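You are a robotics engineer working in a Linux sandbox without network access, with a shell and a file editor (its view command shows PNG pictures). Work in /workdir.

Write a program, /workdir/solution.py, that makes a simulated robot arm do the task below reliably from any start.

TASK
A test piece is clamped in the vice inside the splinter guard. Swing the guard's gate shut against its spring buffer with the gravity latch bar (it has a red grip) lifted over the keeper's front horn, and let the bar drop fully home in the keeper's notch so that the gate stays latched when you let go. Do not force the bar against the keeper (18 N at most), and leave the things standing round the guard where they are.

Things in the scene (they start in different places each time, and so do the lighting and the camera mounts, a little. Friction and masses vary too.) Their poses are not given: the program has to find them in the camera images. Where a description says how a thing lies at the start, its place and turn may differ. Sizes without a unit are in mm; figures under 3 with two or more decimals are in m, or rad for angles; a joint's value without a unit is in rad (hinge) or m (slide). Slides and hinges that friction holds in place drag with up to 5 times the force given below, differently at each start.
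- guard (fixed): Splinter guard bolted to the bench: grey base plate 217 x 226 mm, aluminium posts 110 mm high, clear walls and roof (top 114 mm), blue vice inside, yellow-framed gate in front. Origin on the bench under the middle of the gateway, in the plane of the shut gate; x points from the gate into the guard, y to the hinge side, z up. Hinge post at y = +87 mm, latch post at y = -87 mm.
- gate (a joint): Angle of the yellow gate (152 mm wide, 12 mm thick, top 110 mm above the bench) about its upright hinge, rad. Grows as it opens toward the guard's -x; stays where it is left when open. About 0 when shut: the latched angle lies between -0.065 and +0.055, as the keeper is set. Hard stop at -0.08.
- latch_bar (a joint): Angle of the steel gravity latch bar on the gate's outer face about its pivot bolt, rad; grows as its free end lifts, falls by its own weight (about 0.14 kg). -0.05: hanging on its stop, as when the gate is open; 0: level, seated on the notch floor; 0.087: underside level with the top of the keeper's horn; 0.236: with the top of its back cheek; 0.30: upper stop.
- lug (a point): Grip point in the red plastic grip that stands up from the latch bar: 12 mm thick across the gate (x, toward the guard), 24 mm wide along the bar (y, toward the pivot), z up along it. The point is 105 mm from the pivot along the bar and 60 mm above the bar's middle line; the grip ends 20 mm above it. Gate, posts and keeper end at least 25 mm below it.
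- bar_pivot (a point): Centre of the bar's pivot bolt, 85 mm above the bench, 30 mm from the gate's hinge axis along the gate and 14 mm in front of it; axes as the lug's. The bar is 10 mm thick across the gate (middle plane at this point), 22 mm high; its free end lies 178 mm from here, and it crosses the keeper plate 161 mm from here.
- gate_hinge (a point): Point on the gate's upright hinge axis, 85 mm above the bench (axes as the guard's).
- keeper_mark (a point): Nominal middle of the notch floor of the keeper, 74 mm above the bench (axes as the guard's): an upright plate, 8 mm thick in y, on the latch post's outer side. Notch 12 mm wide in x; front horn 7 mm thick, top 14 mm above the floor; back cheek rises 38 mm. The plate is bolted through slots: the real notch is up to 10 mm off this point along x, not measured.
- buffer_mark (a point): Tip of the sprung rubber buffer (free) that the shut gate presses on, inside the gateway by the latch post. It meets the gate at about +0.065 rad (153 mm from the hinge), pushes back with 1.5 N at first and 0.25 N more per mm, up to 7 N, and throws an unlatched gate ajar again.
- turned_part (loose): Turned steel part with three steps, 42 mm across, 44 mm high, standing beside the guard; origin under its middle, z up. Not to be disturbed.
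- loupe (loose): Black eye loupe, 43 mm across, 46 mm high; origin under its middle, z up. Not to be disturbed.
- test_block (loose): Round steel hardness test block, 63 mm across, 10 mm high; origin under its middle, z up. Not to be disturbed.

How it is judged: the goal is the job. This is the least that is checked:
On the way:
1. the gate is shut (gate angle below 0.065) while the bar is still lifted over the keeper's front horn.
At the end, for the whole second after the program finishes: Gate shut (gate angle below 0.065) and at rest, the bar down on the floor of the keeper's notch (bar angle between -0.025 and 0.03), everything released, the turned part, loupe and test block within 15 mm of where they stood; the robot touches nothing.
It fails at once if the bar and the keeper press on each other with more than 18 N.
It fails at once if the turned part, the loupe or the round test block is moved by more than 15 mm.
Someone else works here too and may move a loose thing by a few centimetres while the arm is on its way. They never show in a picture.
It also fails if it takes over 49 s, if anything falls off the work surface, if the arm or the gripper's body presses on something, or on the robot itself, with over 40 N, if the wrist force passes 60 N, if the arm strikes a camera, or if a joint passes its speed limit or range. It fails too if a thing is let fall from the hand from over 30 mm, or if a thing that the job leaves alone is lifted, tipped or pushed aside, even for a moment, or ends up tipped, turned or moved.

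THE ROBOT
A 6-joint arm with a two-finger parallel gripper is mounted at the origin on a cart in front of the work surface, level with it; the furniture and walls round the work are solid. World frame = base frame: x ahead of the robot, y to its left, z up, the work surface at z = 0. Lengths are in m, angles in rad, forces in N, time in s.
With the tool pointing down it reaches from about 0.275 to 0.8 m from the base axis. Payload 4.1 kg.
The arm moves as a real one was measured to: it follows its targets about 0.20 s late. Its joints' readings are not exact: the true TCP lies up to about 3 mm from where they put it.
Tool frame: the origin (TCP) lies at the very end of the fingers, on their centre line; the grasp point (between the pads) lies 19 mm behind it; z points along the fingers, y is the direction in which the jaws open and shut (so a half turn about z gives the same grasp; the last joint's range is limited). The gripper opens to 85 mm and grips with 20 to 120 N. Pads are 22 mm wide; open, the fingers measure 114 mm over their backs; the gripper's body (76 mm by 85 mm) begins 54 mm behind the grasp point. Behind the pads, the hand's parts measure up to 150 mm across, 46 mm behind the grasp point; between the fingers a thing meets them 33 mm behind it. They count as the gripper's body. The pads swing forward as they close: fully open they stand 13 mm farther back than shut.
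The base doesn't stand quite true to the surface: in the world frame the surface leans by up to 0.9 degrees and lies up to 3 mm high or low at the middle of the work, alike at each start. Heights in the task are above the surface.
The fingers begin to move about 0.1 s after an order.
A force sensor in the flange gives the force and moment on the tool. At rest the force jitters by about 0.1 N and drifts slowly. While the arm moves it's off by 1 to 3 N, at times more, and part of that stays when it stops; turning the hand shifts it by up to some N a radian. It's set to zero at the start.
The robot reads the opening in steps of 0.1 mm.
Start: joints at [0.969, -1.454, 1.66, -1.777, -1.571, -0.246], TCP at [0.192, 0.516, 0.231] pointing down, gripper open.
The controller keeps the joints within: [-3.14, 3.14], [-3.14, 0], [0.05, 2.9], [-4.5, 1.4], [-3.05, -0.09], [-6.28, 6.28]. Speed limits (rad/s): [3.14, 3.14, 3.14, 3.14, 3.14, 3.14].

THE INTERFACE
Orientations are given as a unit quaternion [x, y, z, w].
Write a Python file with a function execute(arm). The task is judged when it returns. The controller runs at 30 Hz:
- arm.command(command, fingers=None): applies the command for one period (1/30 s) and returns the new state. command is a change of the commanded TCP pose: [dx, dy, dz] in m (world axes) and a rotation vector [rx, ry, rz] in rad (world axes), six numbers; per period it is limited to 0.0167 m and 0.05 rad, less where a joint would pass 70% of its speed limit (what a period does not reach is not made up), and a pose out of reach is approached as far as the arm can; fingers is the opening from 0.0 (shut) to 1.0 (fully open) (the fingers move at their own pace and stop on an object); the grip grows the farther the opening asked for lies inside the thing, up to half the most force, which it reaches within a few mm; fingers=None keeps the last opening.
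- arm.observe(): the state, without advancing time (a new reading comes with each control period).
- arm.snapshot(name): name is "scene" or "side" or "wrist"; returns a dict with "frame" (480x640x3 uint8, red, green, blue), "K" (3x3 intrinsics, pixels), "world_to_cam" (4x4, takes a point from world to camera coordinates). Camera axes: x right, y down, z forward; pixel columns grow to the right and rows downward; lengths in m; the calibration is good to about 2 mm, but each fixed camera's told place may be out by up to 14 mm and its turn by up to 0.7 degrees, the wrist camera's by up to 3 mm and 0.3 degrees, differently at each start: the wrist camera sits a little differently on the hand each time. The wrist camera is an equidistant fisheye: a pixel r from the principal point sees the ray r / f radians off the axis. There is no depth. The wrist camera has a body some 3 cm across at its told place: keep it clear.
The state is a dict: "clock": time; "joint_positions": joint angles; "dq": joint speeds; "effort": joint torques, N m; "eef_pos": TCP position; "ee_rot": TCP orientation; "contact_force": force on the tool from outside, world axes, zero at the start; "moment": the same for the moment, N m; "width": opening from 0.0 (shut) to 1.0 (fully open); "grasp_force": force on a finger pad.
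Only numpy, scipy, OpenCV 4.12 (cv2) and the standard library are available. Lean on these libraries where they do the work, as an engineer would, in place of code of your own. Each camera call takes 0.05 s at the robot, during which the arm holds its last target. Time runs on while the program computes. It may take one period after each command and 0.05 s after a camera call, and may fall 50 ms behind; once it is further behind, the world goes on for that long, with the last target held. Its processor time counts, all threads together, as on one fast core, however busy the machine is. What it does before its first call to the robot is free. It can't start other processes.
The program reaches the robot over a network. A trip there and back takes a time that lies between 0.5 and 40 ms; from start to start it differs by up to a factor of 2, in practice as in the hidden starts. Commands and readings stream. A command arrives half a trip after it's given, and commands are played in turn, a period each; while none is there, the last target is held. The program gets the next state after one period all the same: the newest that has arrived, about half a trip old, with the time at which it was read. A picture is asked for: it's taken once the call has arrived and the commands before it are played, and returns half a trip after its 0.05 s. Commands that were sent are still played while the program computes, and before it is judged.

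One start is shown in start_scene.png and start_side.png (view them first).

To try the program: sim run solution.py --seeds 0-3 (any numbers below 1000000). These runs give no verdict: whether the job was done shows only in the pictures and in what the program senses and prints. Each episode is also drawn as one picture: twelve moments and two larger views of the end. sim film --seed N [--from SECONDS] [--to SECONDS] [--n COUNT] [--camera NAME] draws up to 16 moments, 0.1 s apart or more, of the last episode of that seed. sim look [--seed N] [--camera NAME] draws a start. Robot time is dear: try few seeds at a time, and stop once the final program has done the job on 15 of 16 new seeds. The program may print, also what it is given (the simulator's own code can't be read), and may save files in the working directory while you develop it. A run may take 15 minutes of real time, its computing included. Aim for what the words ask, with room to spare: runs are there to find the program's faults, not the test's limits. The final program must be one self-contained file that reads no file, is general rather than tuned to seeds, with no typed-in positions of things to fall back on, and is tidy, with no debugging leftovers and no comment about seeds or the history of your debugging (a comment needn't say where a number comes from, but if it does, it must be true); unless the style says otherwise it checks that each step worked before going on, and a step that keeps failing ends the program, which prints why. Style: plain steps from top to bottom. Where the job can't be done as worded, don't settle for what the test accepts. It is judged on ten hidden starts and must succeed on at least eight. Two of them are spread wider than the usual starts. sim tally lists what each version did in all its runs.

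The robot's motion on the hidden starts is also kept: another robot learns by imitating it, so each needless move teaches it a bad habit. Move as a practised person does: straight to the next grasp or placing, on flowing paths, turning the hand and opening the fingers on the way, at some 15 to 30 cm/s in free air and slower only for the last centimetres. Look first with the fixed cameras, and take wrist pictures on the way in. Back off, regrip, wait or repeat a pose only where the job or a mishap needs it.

View /workdir/start_scene.png

View /workdir/start_side.png

```bash
cd /workdir; ls -la; sim --help; nproc; python3 -c "import scipy, numpy; print(scipy.__version__, numpy.__version__)"; pip list 2>/dev/null
```

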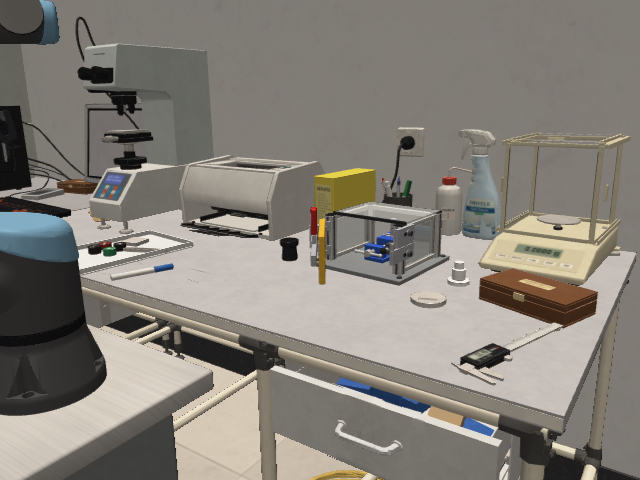

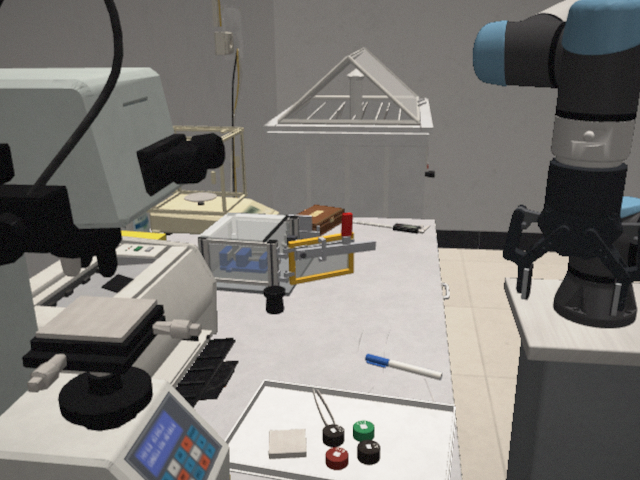

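```text
total 840
drwxr-xr-x  3 agent agent   4096 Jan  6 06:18 .
drwxr-xr-x 23 root  root    4096 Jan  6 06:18 ..
drwxr-xr-x  2 agent agent   4096 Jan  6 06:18 pics
-rw-r--r--  1 agent agent 359314 Jan  1  1970 start_scene.png
-rw-r--r--  1 agent agent 483409 Jan  1  1970 start_side.png
usage: sim [-h] {run,look,film,tally} ...

positional arguments:
  {run,look,film,tally}

options:
  -h, --help            show this help message and exit
4
1.16.1 2.3.5
```

```bash
cd /workdir; for c in run look film tally; do sim $c --help; done; sim look --seed 1; ls pics; sim look --seed 1 --camera wrist; ls pics
```

```text
usage: sim run [-h] [--seeds SEEDS] [--film] program

positional arguments:
  program

options:
  -h, --help     show this help message and exit
  --seeds SEEDS
  --film
usage: sim look [-h] [--seed SEED] [--camera CAMERA]

options:
  -h, --help       show this help message and exit
  --seed SEED
  --camera CAMERA
usage: sim film [-h] [--seed SEED] [--from START] [--to STOP] [--n N]
                [--camera CAMERA]

options:
  -h, --help       show this help message and exit
  --seed SEED
  --from START
  --to STOP
  --n N
  --camera CAMERA
usage: sim tally [-h] [program]

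positional arguments:
  program

options:
  -h, --help  show this help message and exit
picture: /workdir/pics/look_1.png
look_1.png
picture: /workdir/pics/look_2.png
look_1.png
look_2.png
```

View /workdir/pics/look_1.png

View /workdir/pics/look_2.png

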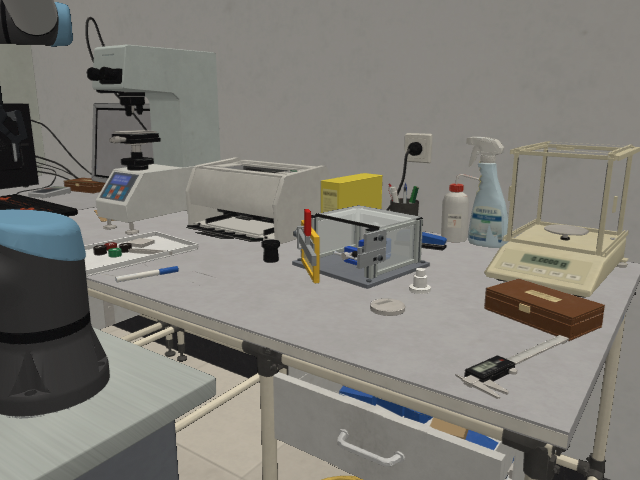

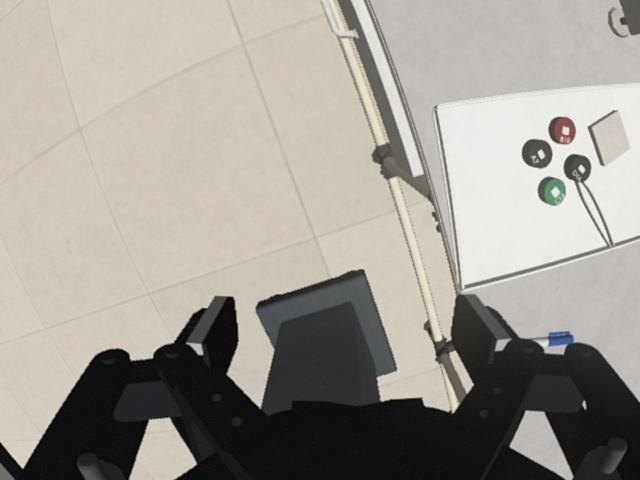

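```bash
cd /workdir; mkdir -p data; cat > probe0.py <<'E'
import numpy as np, pickle, time, os
def execute(arm):
    s=arm.observe()
    d={n:arm.snapshot(n) for n in ("scene","side","wrist")}
    d['state']=s
    k=len(os.listdir('data'))
    pickle.dump(d,open('data/p0_%d_%d.pkl'%(k,os.getpid()),'wb'))
    np.set_printoptions(precision=4,suppress=True)
    print(k,s)
    for n in ("scene","side","wrist"):
        T=d[n]['world_to_cam']; print(n,d[n]['K'].ravel(),np.linalg.inv(T))
E
sim run probe0.py --seeds 0-7; ls data pics
```

```text
seed 0: ran (1.49 s)
  peaks (forces smoothed over 0.04 s; joint_speed as a share of its limit): {'wrist_N': 0.02, 'joint_speed': 0.0}
  printed:
    3 {'clock': 0.0, 'joint_positions': array([ 0.9689, -1.4535,  1.66  , -1.7773, -1.5708, -0.2462]), 'dq': array([ 0.0005, -0.0001, -0.0005, -0.0002, -0.0001,  0.0001]), 'effort': array([  0.3859, -28.4654, -22.6233,  -2.5189,   0.0075,   0.0051]), 'eef_pos': array([0.1916, 0.5155, 0.2313]), 'ee_rot': array([ 0.8211,  0.5708, -0.    ,  0.    ]), 'contact_force': array([0., 0., 0.]), 'moment': array([-0.    , -0.0006,  0.0004]), 'grasp_force': 0.0, 'width': 1.0000936768149882}
    scene [548.5614   0.     312.6225   0.     548.5614 234.4655   0.       0.
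       1.    ] [[ 0.5783 -0.2059  0.7894 -0.3478]
     [-0.8152 -0.107   0.5692 -0.6948]
     [-0.0327 -0.9727 -0.2298  0.364 ]
     [ 0.      0.      0.      1.    ]]
    side [626.8792   0.     322.1614   0.     626.8792 244.0516   0.       0.
       1.    ] [[-0.9923 -0.0216  0.1221  0.3587]
     [-0.1223  0.3304 -0.9359  1.1869]
     [-0.0202 -0.9436 -0.3305  0.5404]
     [ 0.      0.      0.      1.    ]]
    wrist [379.9189   0.     327.909    0.     379.9189 232.9711   0.       0.
       1.    ] [[ 0.9372 -0.3355 -0.0956  0.2084]
     [-0.3489 -0.9013 -0.2569  0.5829]
     [-0.      0.2741 -0.9617  0.3743]
     [ 0.      0.      0.      1.    ]]
seed 1: ran (1.48 s)
  peaks (forces smoothed over 0.04 s; joint_speed as a share of its limit): {'wrist_N': 0.02, 'joint_speed': 0.0}
  printed:
    0 {'clock': 0.0, 'joint_positions': array([ 0.9689, -1.4535,  1.66  , -1.7773, -1.5708, -0.2461]), 'dq': array([ 0.    ,  0.0002, -0.0004,  0.0001,  0.0012,  0.0007]), 'effort': array([  0.3887, -28.482 , -22.617 ,  -2.517 ,   0.0215,   0.0118]), 'eef_pos': array([0.1916, 0.5155, 0.2313]), 'ee_rot': array([ 0.8211,  0.5708,  0.    , -0.    ]), 'contact_force': array([0., 0., 0.]), 'moment': array([0.0067, 0.0045, 0.0025]), 'grasp_force': 0.0, 'width': 1.0000936768149882}
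    scene [548.5614   0.     312.6225   0.     548.5614 234.4655   0.       0.
       1.    ] [[ 0.5854 -0.1869  0.7889 -0.3281]
     [-0.8108 -0.1337  0.5699 -0.6741]
     [-0.0011 -0.9732 -0.2298  0.3593]
     [ 0.      0.      0.      1.    ]]
    side [626.8792   0.     322.1614   0.     626.8792 244.0516   0.       0.
       1.    ] [[-0.9945 -0.02    0.1024  0.3763]
     [-0.103   0.3456 -0.9327  1.191 ]
     [-0.0167 -0.9382 -0.3457  0.5647]
     [ 0.      0.      0.      1.    ]]
    wrist [379.9189   0.     327.909    0.     379.9189 232.9711   0.       0.
       1.    ] [[ 0.9372 -0.3355 -0.0956  0.2084]
     [-0.3489 -0.9013 -0.2569  0.5829]
     [-0.      0.2741 -0.9617  0.3743]
     [ 0.      0.      0.      1.    ]]
seed 2: ran (1.48 s)
  peaks (forces smoothed over 0.04 s; joint_speed as a share of its limit): {'wrist_N': 0.02, 'joint_speed': 0.0}
  printed:
    1 {'clock': 0.0, 'joint_positions': array([ 0.9689, -1.4535,  1.66  , -1.7773, -1.5708, -0.2461]), 'dq': array([-0.0001, -0.0002,  0.0005,  0.0003,  0.0009, -0.0004]), 'effort': array([  0.386 , -28.4931, -22.6238,  -2.5191,   0.0086,  -0.0091]), 'eef_pos': array([0.1916, 0.5155, 0.2313]), 'ee_rot': array([ 0.8211,  0.5708, -0.    ,  0.    ]), 'contact_force': array([0., 0., 0.]), 'moment': array([-0.0001,  0.001 ,  0.0007]), 'grasp_force': 0.0, 'width': 1.0000936768149882}
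    scene [548.5614   0.     312.6225   0.     548.5614 234.4655   0.       0.
       1.    ] [[ 0.5846 -0.1891  0.789  -0.355 ]
     [-0.8113 -0.1399  0.5676 -0.6887]
     [ 0.003  -0.9719 -0.2352  0.3646]
     [ 0.      0.      0.      1.    ]]
    side [626.8792   0.     322.1614   0.     626.8792 244.0516   0.       0.
       1.    ] [[-0.9919 -0.0039  0.1272  0.3836]
     [-0.1207  0.3451 -0.9308  1.1908]
     [-0.0403 -0.9386 -0.3428  0.5613]
     [ 0.      0.      0.      1.    ]]
    wrist [379.9189   0.     327.909    0.     379.9189 232.9711   0.       0.
       1.    ] [[ 0.9372 -0.3355 -0.0956  0.2084]
     [-0.3489 -0.9013 -0.2569  0.5829]
     [-0.      0.2741 -0.9617  0.3743]
     [ 0.      0.      0.      1.    ]]
seed 3: ran (1.48 s)
  peaks (forces smoothed over 0.04 s; joint_speed as a share of its limit): {'wrist_N': 0.02, 'joint_speed': 0.0}
  printed:
    2 {'clock': 0.0, 'joint_positions': array([ 0.9689, -1.4535,  1.66  , -1.7773, -1.5708, -0.2461]), 'dq': array([-0.0002,  0.0004,  0.0002,  0.0004,  0.0004, -0.0002]), 'effort': array([  0.3754, -28.5119, -22.6266,  -2.5049,   0.0146,  -0.0018]), 'eef_pos': array([0.1916, 0.5156, 0.2313]), 'ee_rot': array([ 0.8211,  0.5708, -0.    , -0.    ]), 'contact_force': array([0., 0., 0.]), 'moment': array([-0.0053,  0.0008,  0.004 ]), 'grasp_force': 0.0, 'width': 1.0000936768149882}
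    scene [548.5614   0.     312.6225   0.     548.5614 234.4655   0.       0.
       1.    ] [[ 0.6052 -0.1645  0.7788 -0.3429]
     [-0.7953 -0.1667  0.5828 -0.6752]
     [ 0.0339 -0.9722 -0.2317  0.3696]
     [ 0.      0.      0.      1.    ]]
    side [626.8792   0.     322.1614   0.     626.8792 244.0516   0.       0.
       1.    ] [[-0.9895 -0.0605  0.131   0.358 ]
     [-0.1437  0.3339 -0.9316  1.192 ]
     [ 0.0127 -0.9407 -0.3391  0.5591]
     [ 0.      0.      0.      1.    ]]
    wrist [379.9189   0.     327.909    0.     379.9189 232.9711   0.       0.
       1.    ] [[ 0.9372 -0.3355 -0.0956  0.2084]
     [-0.3489 -0.9013 -0.2569  0.5829]
     [-0.      0.2741 -0.9617  0.3743]
     [ 0.      0.      0.      1.    ]]
seed 4: ran (1.51 s)
  peaks (forces smoothed over 0.04 s; joint_speed as a share of its limit): {'wrist_N': 0.02, 'joint_speed': 0.0}
  printed:
    4 {'clock': 0.0, 'joint_positions': array([ 0.9689, -1.4535,  1.66  , -1.7773, -1.5708, -0.2461]), 'dq': array([ 0.0001,  0.0003, -0.0001, -0.0002,  0.0002,  0.0003]), 'effort': array([  0.3838, -28.503 , -22.6267,  -2.5141,  -0.0027,  -0.0069]), 'eef_pos': array([0.1916, 0.5155, 0.2313]), 'ee_rot': array([ 0.8211,  0.5708, -0.    ,  0.    ]), 'contact_force': array([0., 0., 0.]), 'moment': array([ 0.0009, -0.0018,  0.0082]), 'grasp_force': 0.0, 'width': 1.0000936768149882}
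    scene [548.5614   0.     312.6225   0.     548.5614 234.4655   0.       0.
       1.    ] [[ 0.5801 -0.2097  0.7871 -0.338 ]
     [-0.8145 -0.1593  0.5578 -0.6662]
     [ 0.0084 -0.9647 -0.2632  0.3878]
     [ 0.      0.      0.      1.    ]]
    side [626.8792   0.     322.1614   0.     626.8792 244.0516   0.       0.
       1.    ] [[-0.9891 -0.0651  0.1319  0.3658]
     [-0.146   0.3292 -0.9329  1.1895]
     [ 0.0174 -0.942  -0.3351  0.566 ]
     [ 0.      0.      0.      1.    ]]
    wrist [379.9189   0.     327.909    0.     379.9189 232.9711   0.       0.
       1.    ] [[ 0.9372 -0.3355 -0.0956  0.2084]
     [-0.3489 -0.9013 -0.2569  0.5829]
     [-0.      0.2741 -0.9617  0.3743]
     [ 0.      0.      0.      1.    ]]
seed 5: ran (1.49 s)
  peaks (forces smoothed over 0.04 s; joint_speed as a share of its limit): {'wrist_N': 0.02, 'joint_speed': 0.0}
  printed:
    5 {'clock': 0.0, 'joint_positions': array([ 0.9689, -1.4535,  1.66  , -1.7773, -1.5708, -0.2461]), 'dq': array([ 0.0003,  0.0008, -0.0002, -0.0005,  0.0007,  0.0001]), 'effort': array([  0.385 , -28.5262, -22.6394,  -2.5083,  -0.0061,   0.0059]), 'eef_pos': array([0.1916, 0.5156, 0.2313]), 'ee_rot': array([ 0.8211,  0.5708,  0.    , -0.    ]), 'contact_force': array([0., 0., 0.]), 'moment': array([-0.0079, -0.0028, -0.0007]), 'grasp_force': 0.0, 'width': 1.0000936768149882}
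    scene [548.5614   0.     312.6225   0.     548.5614 234.4655   0.       0.
       1.    ] [[ 0.5779 -0.1802  0.7959 -0.339 ]
     [-0.816  -0.119   0.5656 -0.6617]
     [-0.0072 -0.9764 -0.2158  0.3634]
     [ 0.      0.      0.      1.    ]]
    side [626.8792   0.     322.1614   0.     626.8792 244.0516   0.       0.
       1.    ] [[-0.9942 -0.0041  0.1073  0.3839]
     [-0.1019  0.3499 -0.9312  1.1808]
     [-0.0337 -0.9368 -0.3483  0.5541]
     [ 0.      0.      0.      1.    ]]
    wrist [379.9189   0.     327.909    0.     379.9189 232.9711   0.       0.
       1.    ] [[ 0.9372 -0.3355 -0.0956  0.2084]
     [-0.3489 -0.9013 -0.2569  0.5829]
     [-0.      0.2741 -0.9617  0.3743]
     [ 0.      0.      0.      1.    ]]
seed 6: ran (1.51 s)
  peaks (forces smoothed over 0.04 s; joint_speed as a share of its limit): {'wrist_N': 0.02, 'joint_speed': 0.0}
  printed:
    6 {'clock': 0.0, 'joint_positions': array([ 0.9689, -1.4535,  1.66  , -1.7773, -1.5708, -0.2461]), 'dq': array([-0.0002,  0.0007,  0.0002, -0.0003,  0.0003,  0.0003]), 'effort': array([  0.3798, -28.5043, -22.6246,  -2.5022,   0.0208,   0.0057]), 'eef_pos': array([0.1916, 0.5155, 0.2313]), 'ee_rot': array([0.8211, 0.5708, 0.    , 0.    ]), 'contact_force': array([0., 0., 0.]), 'moment': array([ 0.001 , -0.0053,  0.0037]), 'grasp_force': 0.0, 'width': 1.0000936768149882}
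    scene [548.5614   0.     312.6225   0.     548.5614 234.4655   0.       0.
       1.    ] [[ 0.5845 -0.1972  0.7871 -0.3286]
     [-0.8113 -0.124   0.5714 -0.6596]
     [-0.0151 -0.9725 -0.2324  0.3893]
     [ 0.      0.      0.      1.    ]]
    side [626.8792   0.     322.1614   0.     626.8792 244.0516   0.       0.
       1.    ] [[-0.992  -0.0273  0.1231  0.3577]
     [-0.1247  0.3536 -0.927   1.1885]
     [-0.0182 -0.935  -0.3542  0.572 ]
     [ 0.      0.      0.      1.    ]]
    wrist [379.9189   0.     327.909    0.     379.9189 232.9711   0.       0.
       1.    ] [[ 0.9372 -0.3355 -0.0956  0.2084]
     [-0.3489 -0.9013 -0.2569  0.5829]
     [-0.      0.2741 -0.9617  0.3743]
     [ 0.      0.      0.      1.    ]]
seed 7: ran (1.48 s)
  peaks (forces smoothed over 0.04 s; joint_speed as a share of its limit): {'wrist_N': 0.02, 'joint_speed': 0.0}
  printed:
    7 {'clock': 0.0, 'joint_positions': array([ 0.9689, -1.4535,  1.66  , -1.7773, -1.5708, -0.2461]), 'dq': array([-0.0001,  0.0001,  0.0002,  0.0001,  0.001 , -0.0003]), 'effort': array([  0.3834, -28.49  , -22.6349,  -2.4902,  -0.0011,  -0.0176]), 'eef_pos': array([0.1916, 0.5156, 0.2313]), 'ee_rot': array([ 0.8211,  0.5708,  0.    , -0.    ]), 'contact_force': array([0., 0., 0.]), 'moment': array([ 0.0062, -0.0022, -0.0058]), 'grasp_force': 0.0, 'width': 1.0000936768149882}
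    scene [548.5614   0.     312.6225   0.     548.5614 234.4655   0.       0.
       1.    ] [[ 0.5619 -0.1792  0.8076 -0.3631]
     [-0.8271 -0.1049  0.5522 -0.6816]
     [-0.0142 -0.9782 -0.2071  0.3572]
     [ 0.      0.      0.      1.    ]]
    side [626.8792   0.     322.1614   0.     626.8792 244.0516   0.       0.
       1.    ] [[-0.9899 -0.0546  0.1307  0.3582]
     [-0.1413  0.3219 -0.9362  1.172 ]
     [ 0.0091 -0.9452 -0.3263  0.5387]
     [ 0.      0.      0.      1.    ]]
    wrist [379.9189   0.     327.909    0.     379.9189 232.9711   0.       0.
       1.    ] [[ 0.9372 -0.3355 -0.0956  0.2084]
     [-0.3489 -0.9013 -0.2569  0.5829]
     [-0.      0.2741 -0.9617  0.3743]
     [ 0.      0.      0.      1.    ]]
8 run
data:
p0_0_923.pkl
p0_1_921.pkl
p0_2_922.pkl
p0_3_920.pkl
p0_4_952.pkl
p0_5_955.pkl
p0_6_958.pkl
p0_7_961.pkl

pics:
look_1.png
look_2.png
```

```bash
cd /workdir; cat > v0.py <<'E'
import pickle,glob,cv2,numpy as np
fs=sorted(glob.glob('data/p0_*'))
for n,box in (('scene',(250,170,490,330)),('side',(170,180,410,340))):
    t=[cv2.resize(pickle.load(open(f,'rb'))[n]['frame'][box[1]:box[3],box[0]:box[2],::-1],None,fx=2.6,fy=2.6,interpolation=cv2.INTER_CUBIC) for f in fs]
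    t.append(t[0]*0)
    cv2.imwrite('pics/m_%s.png'%n,np.vstack([np.hstack(t[i:i+3]) for i in (0,3,6)]))
E
python3 v0.py
```

View /workdir/pics/m_scene.png

View /workdir/pics/m_side.png

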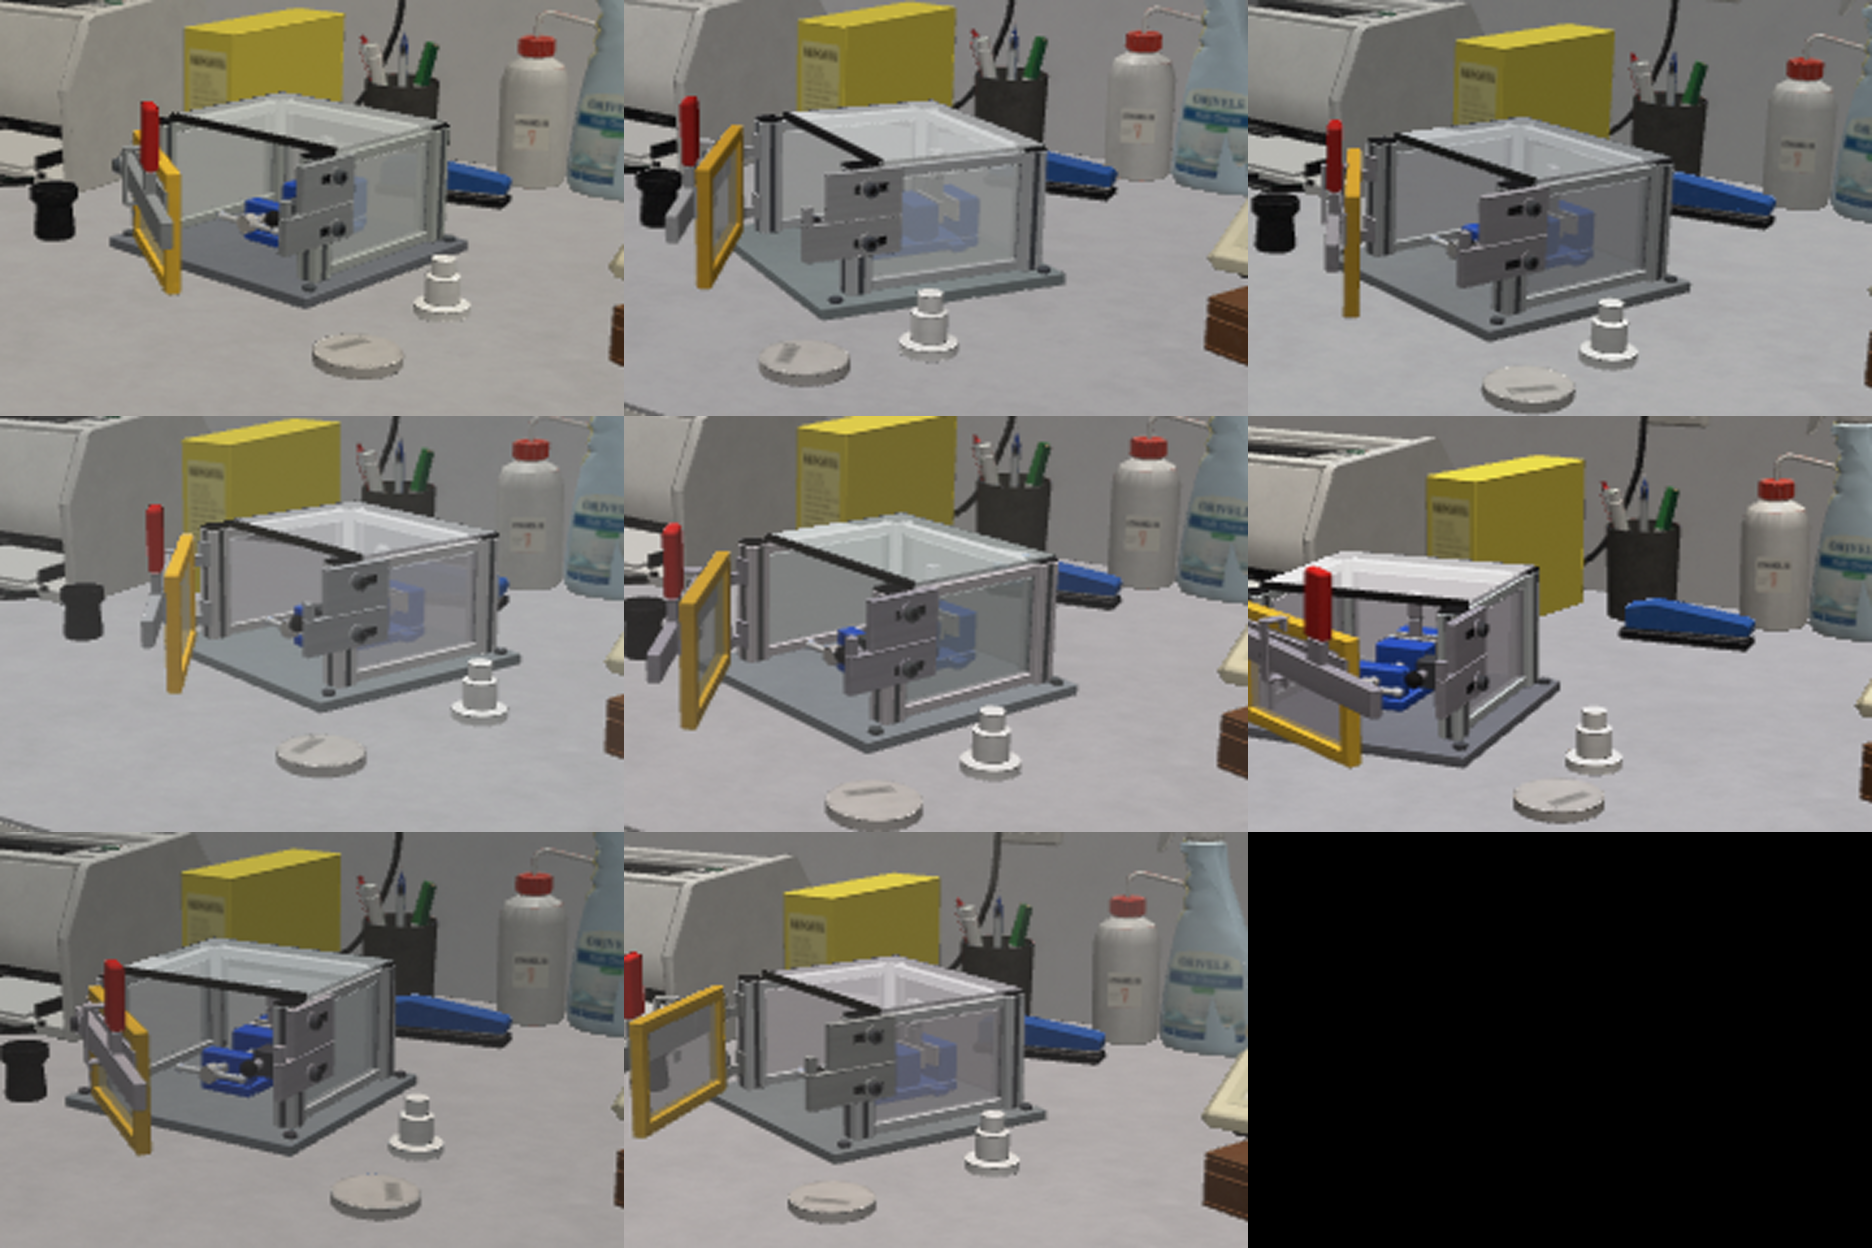

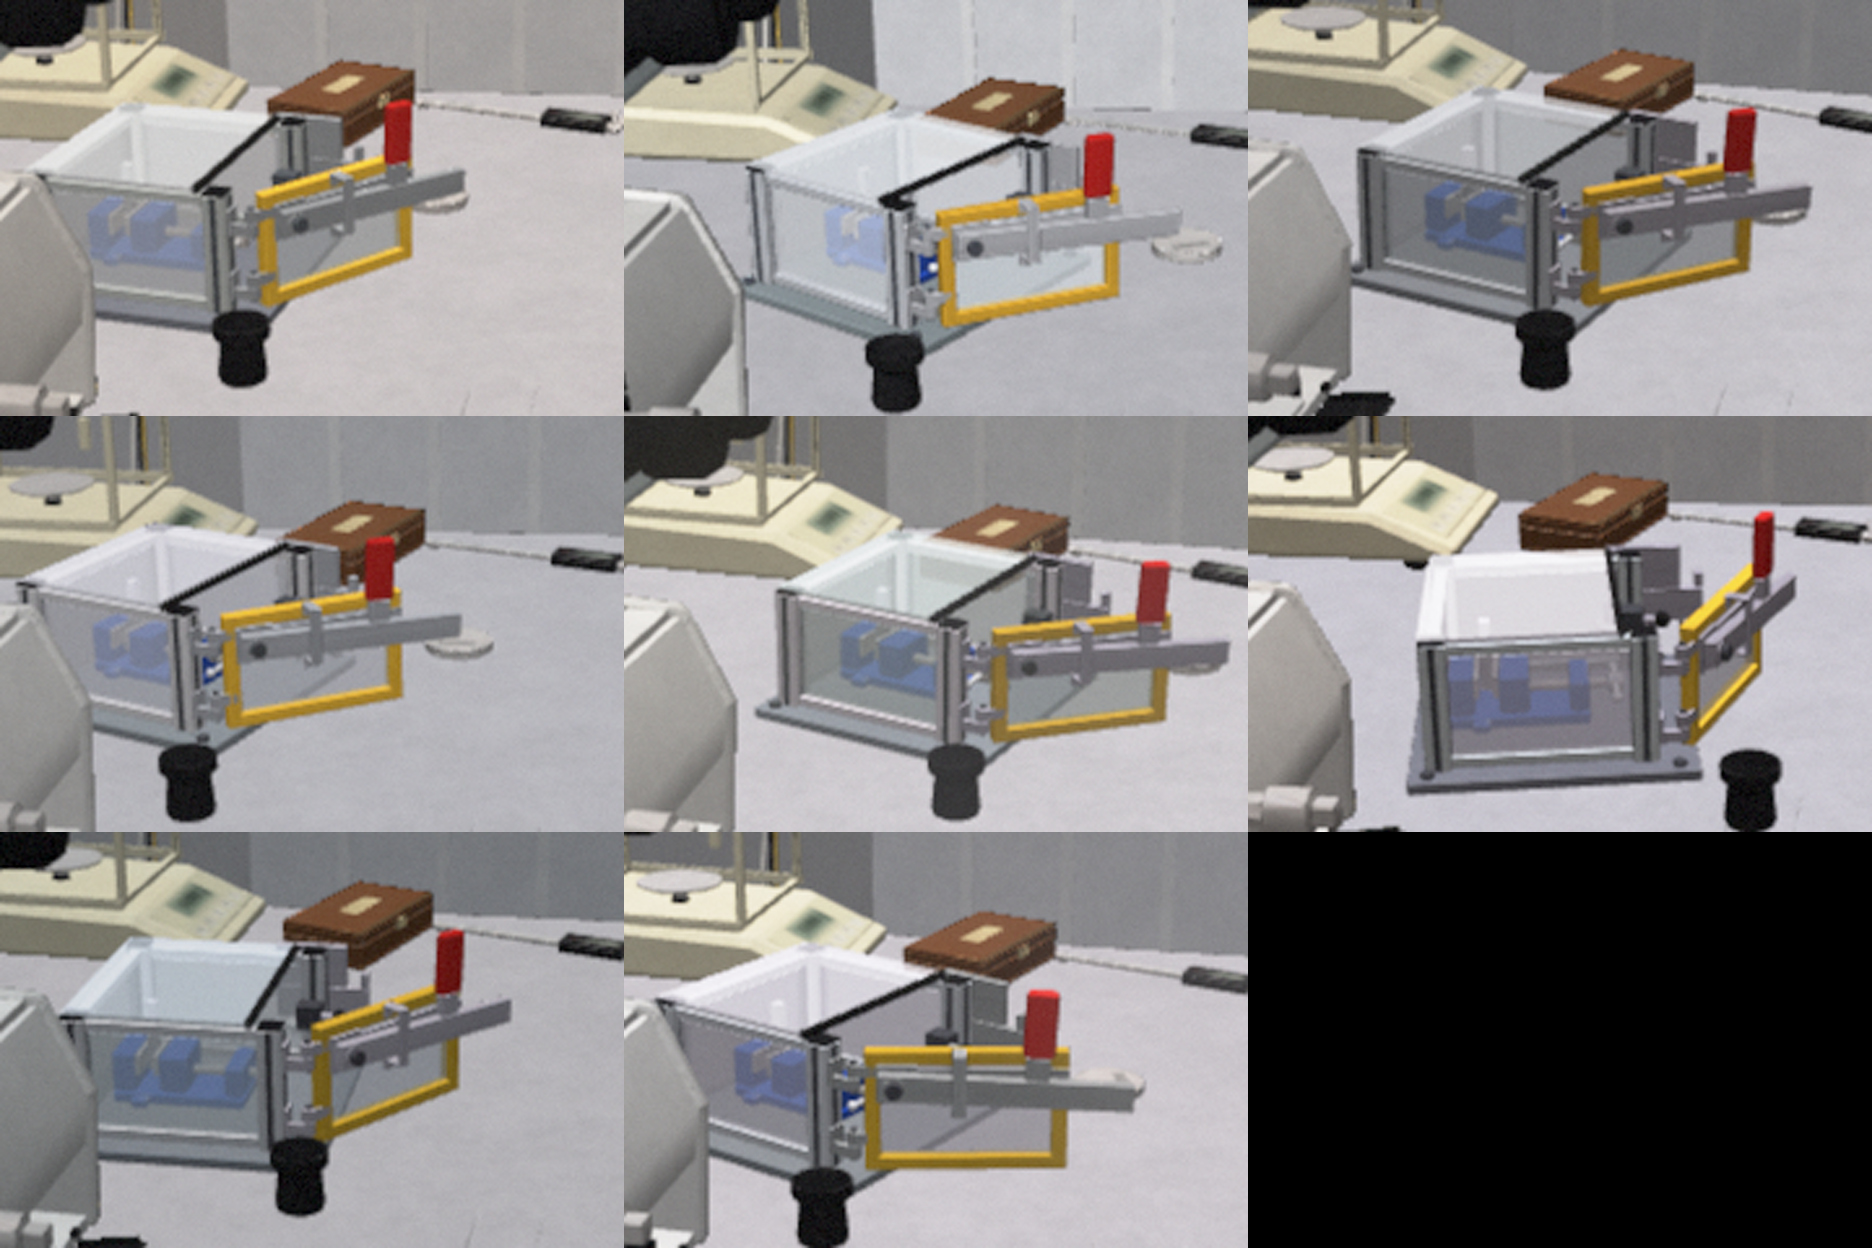

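```bash
cd /workdir; cat > v1.py <<'E'
import pickle,glob,cv2,numpy as np
np.set_printoptions(precision=4,suppress=True,linewidth=160)
fs=sorted(glob.glob('data/p0_*'))
out=[]
for f in fs:
    d=pickle.load(open(f,'rb'))
    row=[]
    for n in ('scene','side'):
        s=d[n]; hsv=cv2.cvtColor(s['frame'],cv2.COLOR_RGB2HSV)
        h,sa,v=[hsv[...,i].astype(int) for i in range(3)]
        red=((h<6)|(h>172))&(sa>140)&(v>50)
        yel=(h>=16)&(h<=24)&(sa>140)&(v>70)
        N,lab,st,c=cv2.connectedComponentsWithStats(red.astype(np.uint8))
        T=np.linalg.inv(s['world_to_cam'])
        for i in range(1,N):
            if st[i,4]>30:
                r=T[:3,:3]@np.linalg.solve(s['K'],[*c[i],1]); p=T[:3,3]+r*(0.138-T[2,3])/r[2]
                print(f[8],n,st[i],p,np.median(hsv[lab==i],0))
        im=s['frame'][...,::-1]//2; im[red]=(0,0,255); im[yel]=(0,255,255); row.append(im)
    out.append(np.vstack(row))
cv2.imwrite('pics/m.png',np.hstack(out[3:6]))
E
python3 v1.py
```

View /workdir/pics/m.png

```text
0 scene [450 184  13   8  96] [ 1.1165 -0.1172  0.138 ] [  3. 186. 113.]
0 scene [304 209   8  27 169] [ 0.5097 -0.0563  0.138 ] [  1. 212. 125.]
0 scene [105 243  12   7  42] [0.1778 0.0955 0.138 ] [  3.  176.5  75. ]
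0 side [317 218  12  25 233] [ 0.511  -0.0466  0.138 ] [  1. 206. 140.]
0 side [317 448  21  20 286] [0.4323 0.6699 0.138 ] [  2. 169. 108.]
1 scene [443 182  14   8  93] [ 1.1038 -0.1107  0.138 ] [  3. 184. 111.]
1 scene [272 207   7  27 174] [ 0.4588 -0.0118  0.138 ] [  1. 211. 104.]
1 scene [105 237  10   7  32] [0.1688 0.1089 0.138 ] [  3. 178.  70.]
1 side [347 231  11  25 248] [0.4824 0.0352 0.138 ] [  1. 206. 160.]
1 side [330 457  21  22 303] [0.4444 0.6867 0.138 ] [  2. 166. 109.]
2 scene [458 192  13   9  93] [ 1.0931 -0.1128  0.138 ] [  3. 181.  93.]
2 scene [280 216   6  28 151] [ 0.4248 -0.0303  0.138 ] [  1. 210.  91.]
2 scene [115 241  12   7  41] [0.1605 0.0901 0.138 ] [  3. 168.  62.]
2 side [353 221  12  25 238] [ 0.4553 -0.0423  0.138 ] [  1. 205. 107.]
2 side [310 445  22  22 295] [0.431  0.6691 0.138 ] [  2. 163.  97.]
3 scene [448 179  13   8  81] [ 1.1301 -0.1256  0.138 ] [  3. 159. 106.]
3 scene [306 204   7  26 136] [ 0.5608 -0.0332  0.138 ] [  1.  157.  110.5]
3 side [310 226  13  25 257] [0.5257 0.0094 0.138 ] [  1. 205. 130.]
3 side [314 453  22  23 304] [0.4259 0.6911 0.138 ] [  2. 164.  92.]
4 scene [446 178  12   8  87] [ 1.0782 -0.1214  0.138 ] [  3. 161. 101.]
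4 scene [265 211   8  29 177] [ 0.4147 -0.0325  0.138 ] [  1. 159. 107.]
4 side [367 236  12  23 226] [ 0.4309 -0.0039  0.138 ] [  0. 157. 129.]
5 scene [447 194  13   8  95] [ 1.0763 -0.1215  0.138 ] [  3. 186. 101.]
5 scene [271 228  11  29 268] [ 0.4074 -0.0515  0.138 ] [  1. 213.  96.]
5 scene [103 258  12   7  38] [0.1578 0.0876 0.138 ] [  3.  178.5  68. ]
5 side [365 217   7  25 154] [ 0.4285 -0.0222  0.138 ] [  1. 208. 103.]
5 side [328 445  21  21 296] [0.4344 0.6723 0.138 ] [  2.  164.5 107.5]
6 scene [449 186  13   8  89] [ 1.2022 -0.0652  0.138 ] [  3. 155.  88.]
6 scene [290 219   8  28 186] [0.5187 0.002  0.138 ] [  1. 165.  91.]
6 side [338 218  10  24 217] [ 0.4777 -0.0377  0.138 ] [  1. 209. 104.]
6 side [314 449  21  21 296] [0.4293 0.6717 0.138 ] [  2. 169.  99.]
7 scene [248 216  10  26 192] [0.4786 0.0424 0.138 ] [  1. 167. 104.]
7 side [324 241  13  26 291] [0.4967 0.0733 0.138 ] [  0. 170. 128.]
7 side [307 457  22  23 327] [0.4296 0.6801 0.138 ] [  2. 167. 102.]
```

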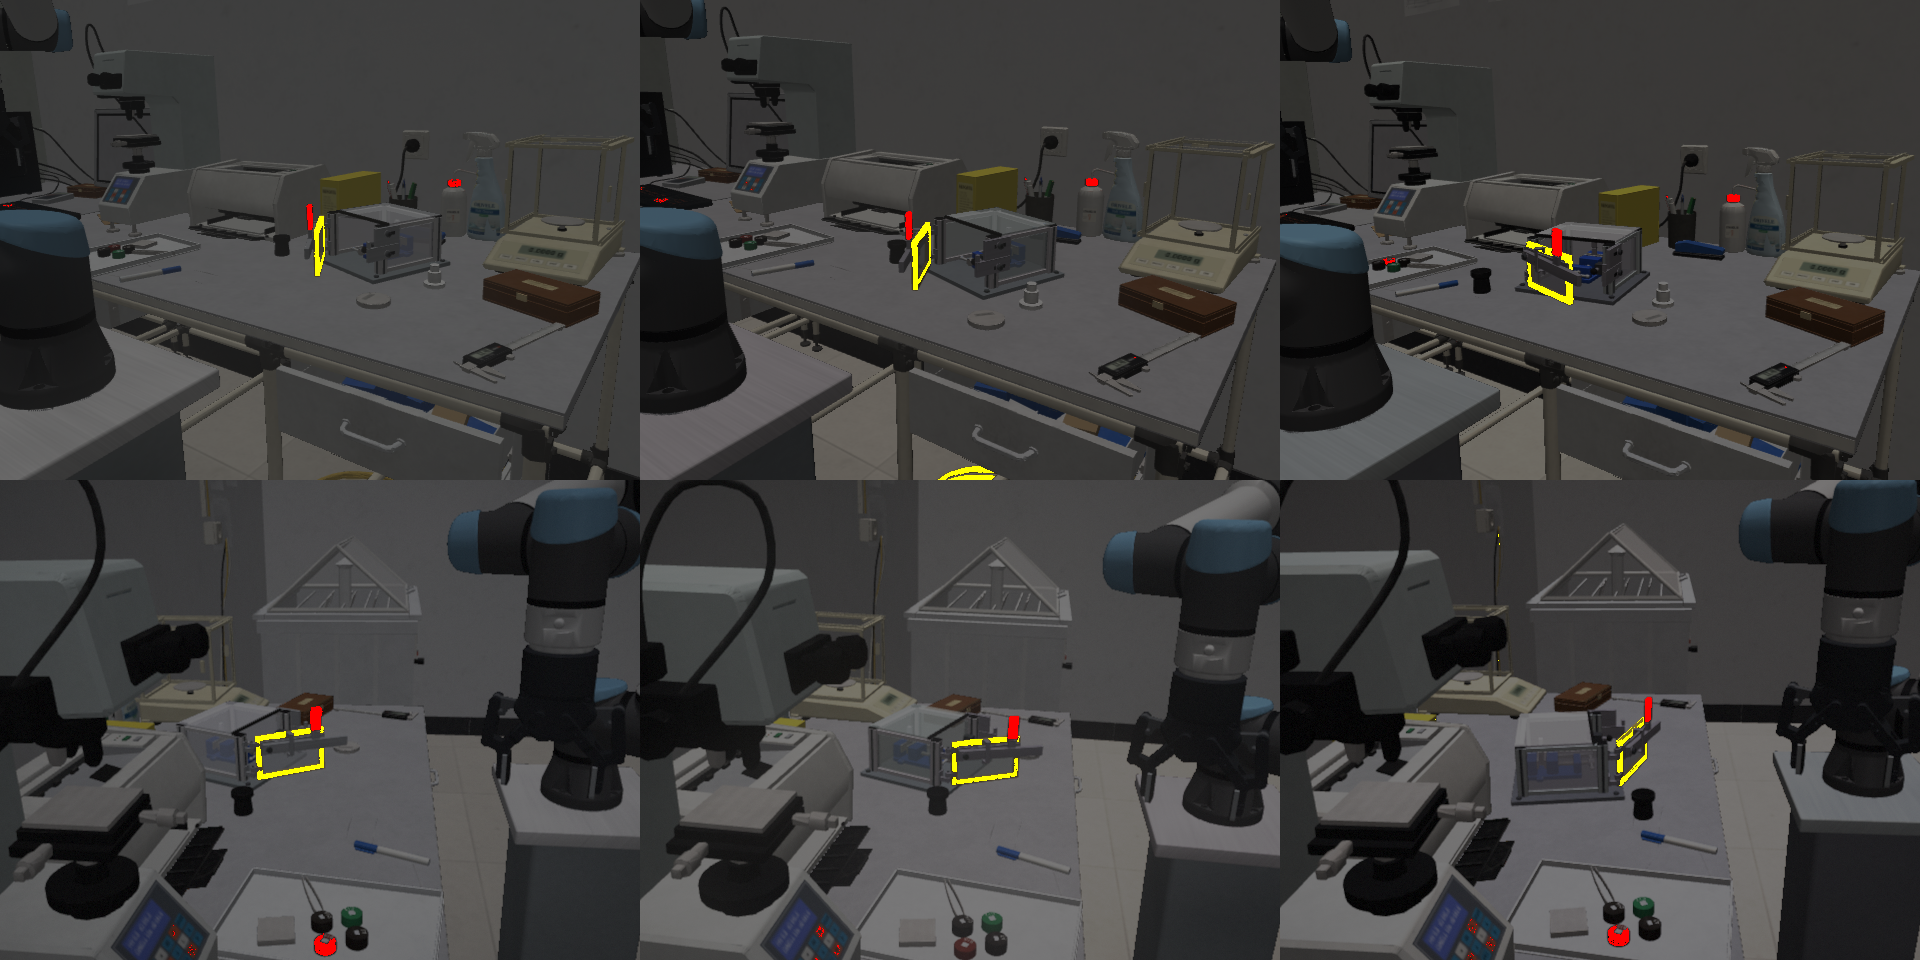

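```bash
cd /workdir; cat > base.py <<'E'
import numpy as np, cv2
from scipy.spatial.transform import Rotation as Rot
DT=1/30
def masks(frame):
    h,s,v=cv2.split(cv2.cvtColor(frame,cv2.COLOR_RGB2HSV))
    return ((h<6)|(h>172))&(s>120)&(v>45), (h>=16)&(h<=24)&(s>120)&(v>60)
def pin(shot,P):
    c=P@shot['world_to_cam'][:3,:3].T+shot['world_to_cam'][:3,3]
    return (c@shot['K'].T)[...,:2]/c[...,2:]
def coarse(shots):
    cands=[];dts=[]
    for s in shots:
        red,yel=masks(s['frame'])
        N,lab,st,c=cv2.connectedComponentsWithStats(red.astype(np.uint8))
        cands.append([c[i] for i in range(1,N) if st[i,4]>50 and st[i,3]>1.3*st[i,2]])
        dts.append(cv2.distanceTransform((~yel).astype(np.uint8),cv2.DIST_L2,3))
    best=None
    for a in cands[0]:
        for b in cands[1]:
            X=cv2.triangulatePoints(*[s['K']@s['world_to_cam'][:3] for s in shots],a,b).ravel(); X=X[:3]/X[3]
            if abs(X[2]-.135)>.04: continue
            u=np.linspace(-.122,.02,12); z=np.linspace(.02,.104,8)
            pts=np.array([(x,zz) for x in u for zz in (.02,.104)]+[(x,zz) for x in (-.122,.02) for zz in z])
            for yaw in np.arange(-np.pi,np.pi,.02):
                ex=np.array([np.cos(yaw),np.sin(yaw),0]); ey=np.array([-ex[1],ex[0],0])
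                P=X+.014*ex-pts[:,:1]*ey+(pts[:,1:]-.135)*[0,0,1]
                cost=0
                for s,dt,px in zip(shots,dts,(a,b)):
                    q=np.rint(pin(s,P)-pin(s,X)+px).astype(int)
                    cost+=np.minimum(dt[q[:,1].clip(0,479),q[:,0].clip(0,639)],8).mean()
                if best is None or cost<best[0]: best=(cost,X,yaw)
    return best
def down(yaw):
    return Rot.from_euler('z',yaw)*Rot.from_euler('x',np.pi)
E
cat > v2.py <<'E'
from base import *
import pickle,glob
for f in sorted(glob.glob('data/p0_*')):
    d=pickle.load(open(f,'rb')); print(coarse([d['scene'],d['side']]))
E
python3 v2.py
cat base.py > probe1.py; cat >> probe1.py <<'E'
import pickle,os
def execute(arm):
    s=arm.observe()
    shots=[arm.snapshot(n) for n in ('scene','side')]
    c,X,yaw=coarse(shots)
    cur=np.array([*s['eef_pos'],1.215]); log=[];pics=[]
    def go(t,T,f=None,snap=()):
        nonlocal cur
        t=np.array(t);n=int(T*30);p=cur.copy()
        for i in range(1,n+1):
            u=i/n;q=p+(t-p)*(10*u**3-15*u**4+6*u**5);d=q-cur
            st=arm.command([*d[:3],0,0,d[3]],f);cur=q;log.append((q.copy(),st))
            if i in snap: pics.append((arm.snapshot('wrist'),arm.observe(),False))
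        for i in range(14): log.append((cur.copy(),arm.command([0]*6)))
        pics.append((arm.snapshot('wrist'),arm.observe(),True))
    ex=np.array([np.cos(yaw),np.sin(yaw)]); ey=np.array([-ex[1],ex[0]])
    ty=yaw-np.pi/2
    go([*X[:2],.29,ty],4.5,snap=(90,105,120))
    go([*X[:2],.23,ty],1)
    go([*X[:2],.19,ty],1)
    go([*(X[:2]+.07*ex),.19,ty+.4],1)
    go([*(X[:2]+.12*ex+.03*ey),.19,ty+.8],1)
    go([*(X[:2]+.12*ex+.1*ey),.22,ty+.8],1)
    go([*(X[:2]-.08*ex+.06*ey),.19,ty],1.5)
    go([*(X[:2]+.12*ex),.25,ty+1.57],2)
    pickle.dump(dict(shots=shots,X=X,yaw=yaw,log=log,pics=pics),open('data/p1_%d.pkl'%int(X[0]*1e4),'wb'))
    print(X,yaw)
E
sim run probe1.py --seeds 0-1; ls data
```

```text
(np.float32(1.6833625), array([ 0.51201033, -0.05326258,  0.13647635]), np.float64(-0.8815926535897911))
(np.float32(0.573), array([0.48479418, 0.01056509, 0.12976145]), np.float64(-1.1015926535897913))
(np.float32(0.62659), array([ 0.44985085, -0.01543956,  0.14044927]), np.float64(-0.9215926535897911))
(np.float32(0.5117325), array([ 0.53706103, -0.04260366,  0.13054702]), np.float64(-0.9815926535897912))
(np.float32(0.5801975), array([ 0.43148515, -0.01868157,  0.13235452]), np.float64(-1.1215926535897913))
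(np.float32(1.2608101), array([ 0.42847973, -0.03502555,  0.13289932]), np.float64(-0.2815926535897906))
(np.float32(2.1324701), array([ 0.47812214, -0.02638752,  0.14529923]), np.float64(-0.6415926535897909))
(np.float32(0.66534), array([0.49842212, 0.05993751, 0.13319094]), np.float64(-1.3815926535897916))
seed 0: ran (18.87 s)
  peaks (forces smoothed over 0.04 s; joint_speed as a share of its limit): {'wrist_N': 1.13, 'joint_speed': 0.54}
  printed:
    [ 0.53706103 -0.04260366  0.13054702] -0.9815926535897912
seed 1: ran (18.86 s)
  peaks (forces smoothed over 0.04 s; joint_speed as a share of its limit): {'wrist_N': 1.04, 'joint_speed': 0.54}
  printed:
    [ 0.51201033 -0.05326258  0.13647635] -0.8815926535897911
seed 0 drawn, picture: /workdir/pics/film_10_0.png
seed 1 drawn, picture: /workdir/pics/film_10_1.png
2 run
p0_0_923.pkl
p0_1_921.pkl
p0_2_922.pkl
p0_3_920.pkl
p0_4_952.pkl
p0_5_955.pkl
p0_6_958.pkl
p0_7_961.pkl
p1_5120.pkl
p1_5370.pkl
```

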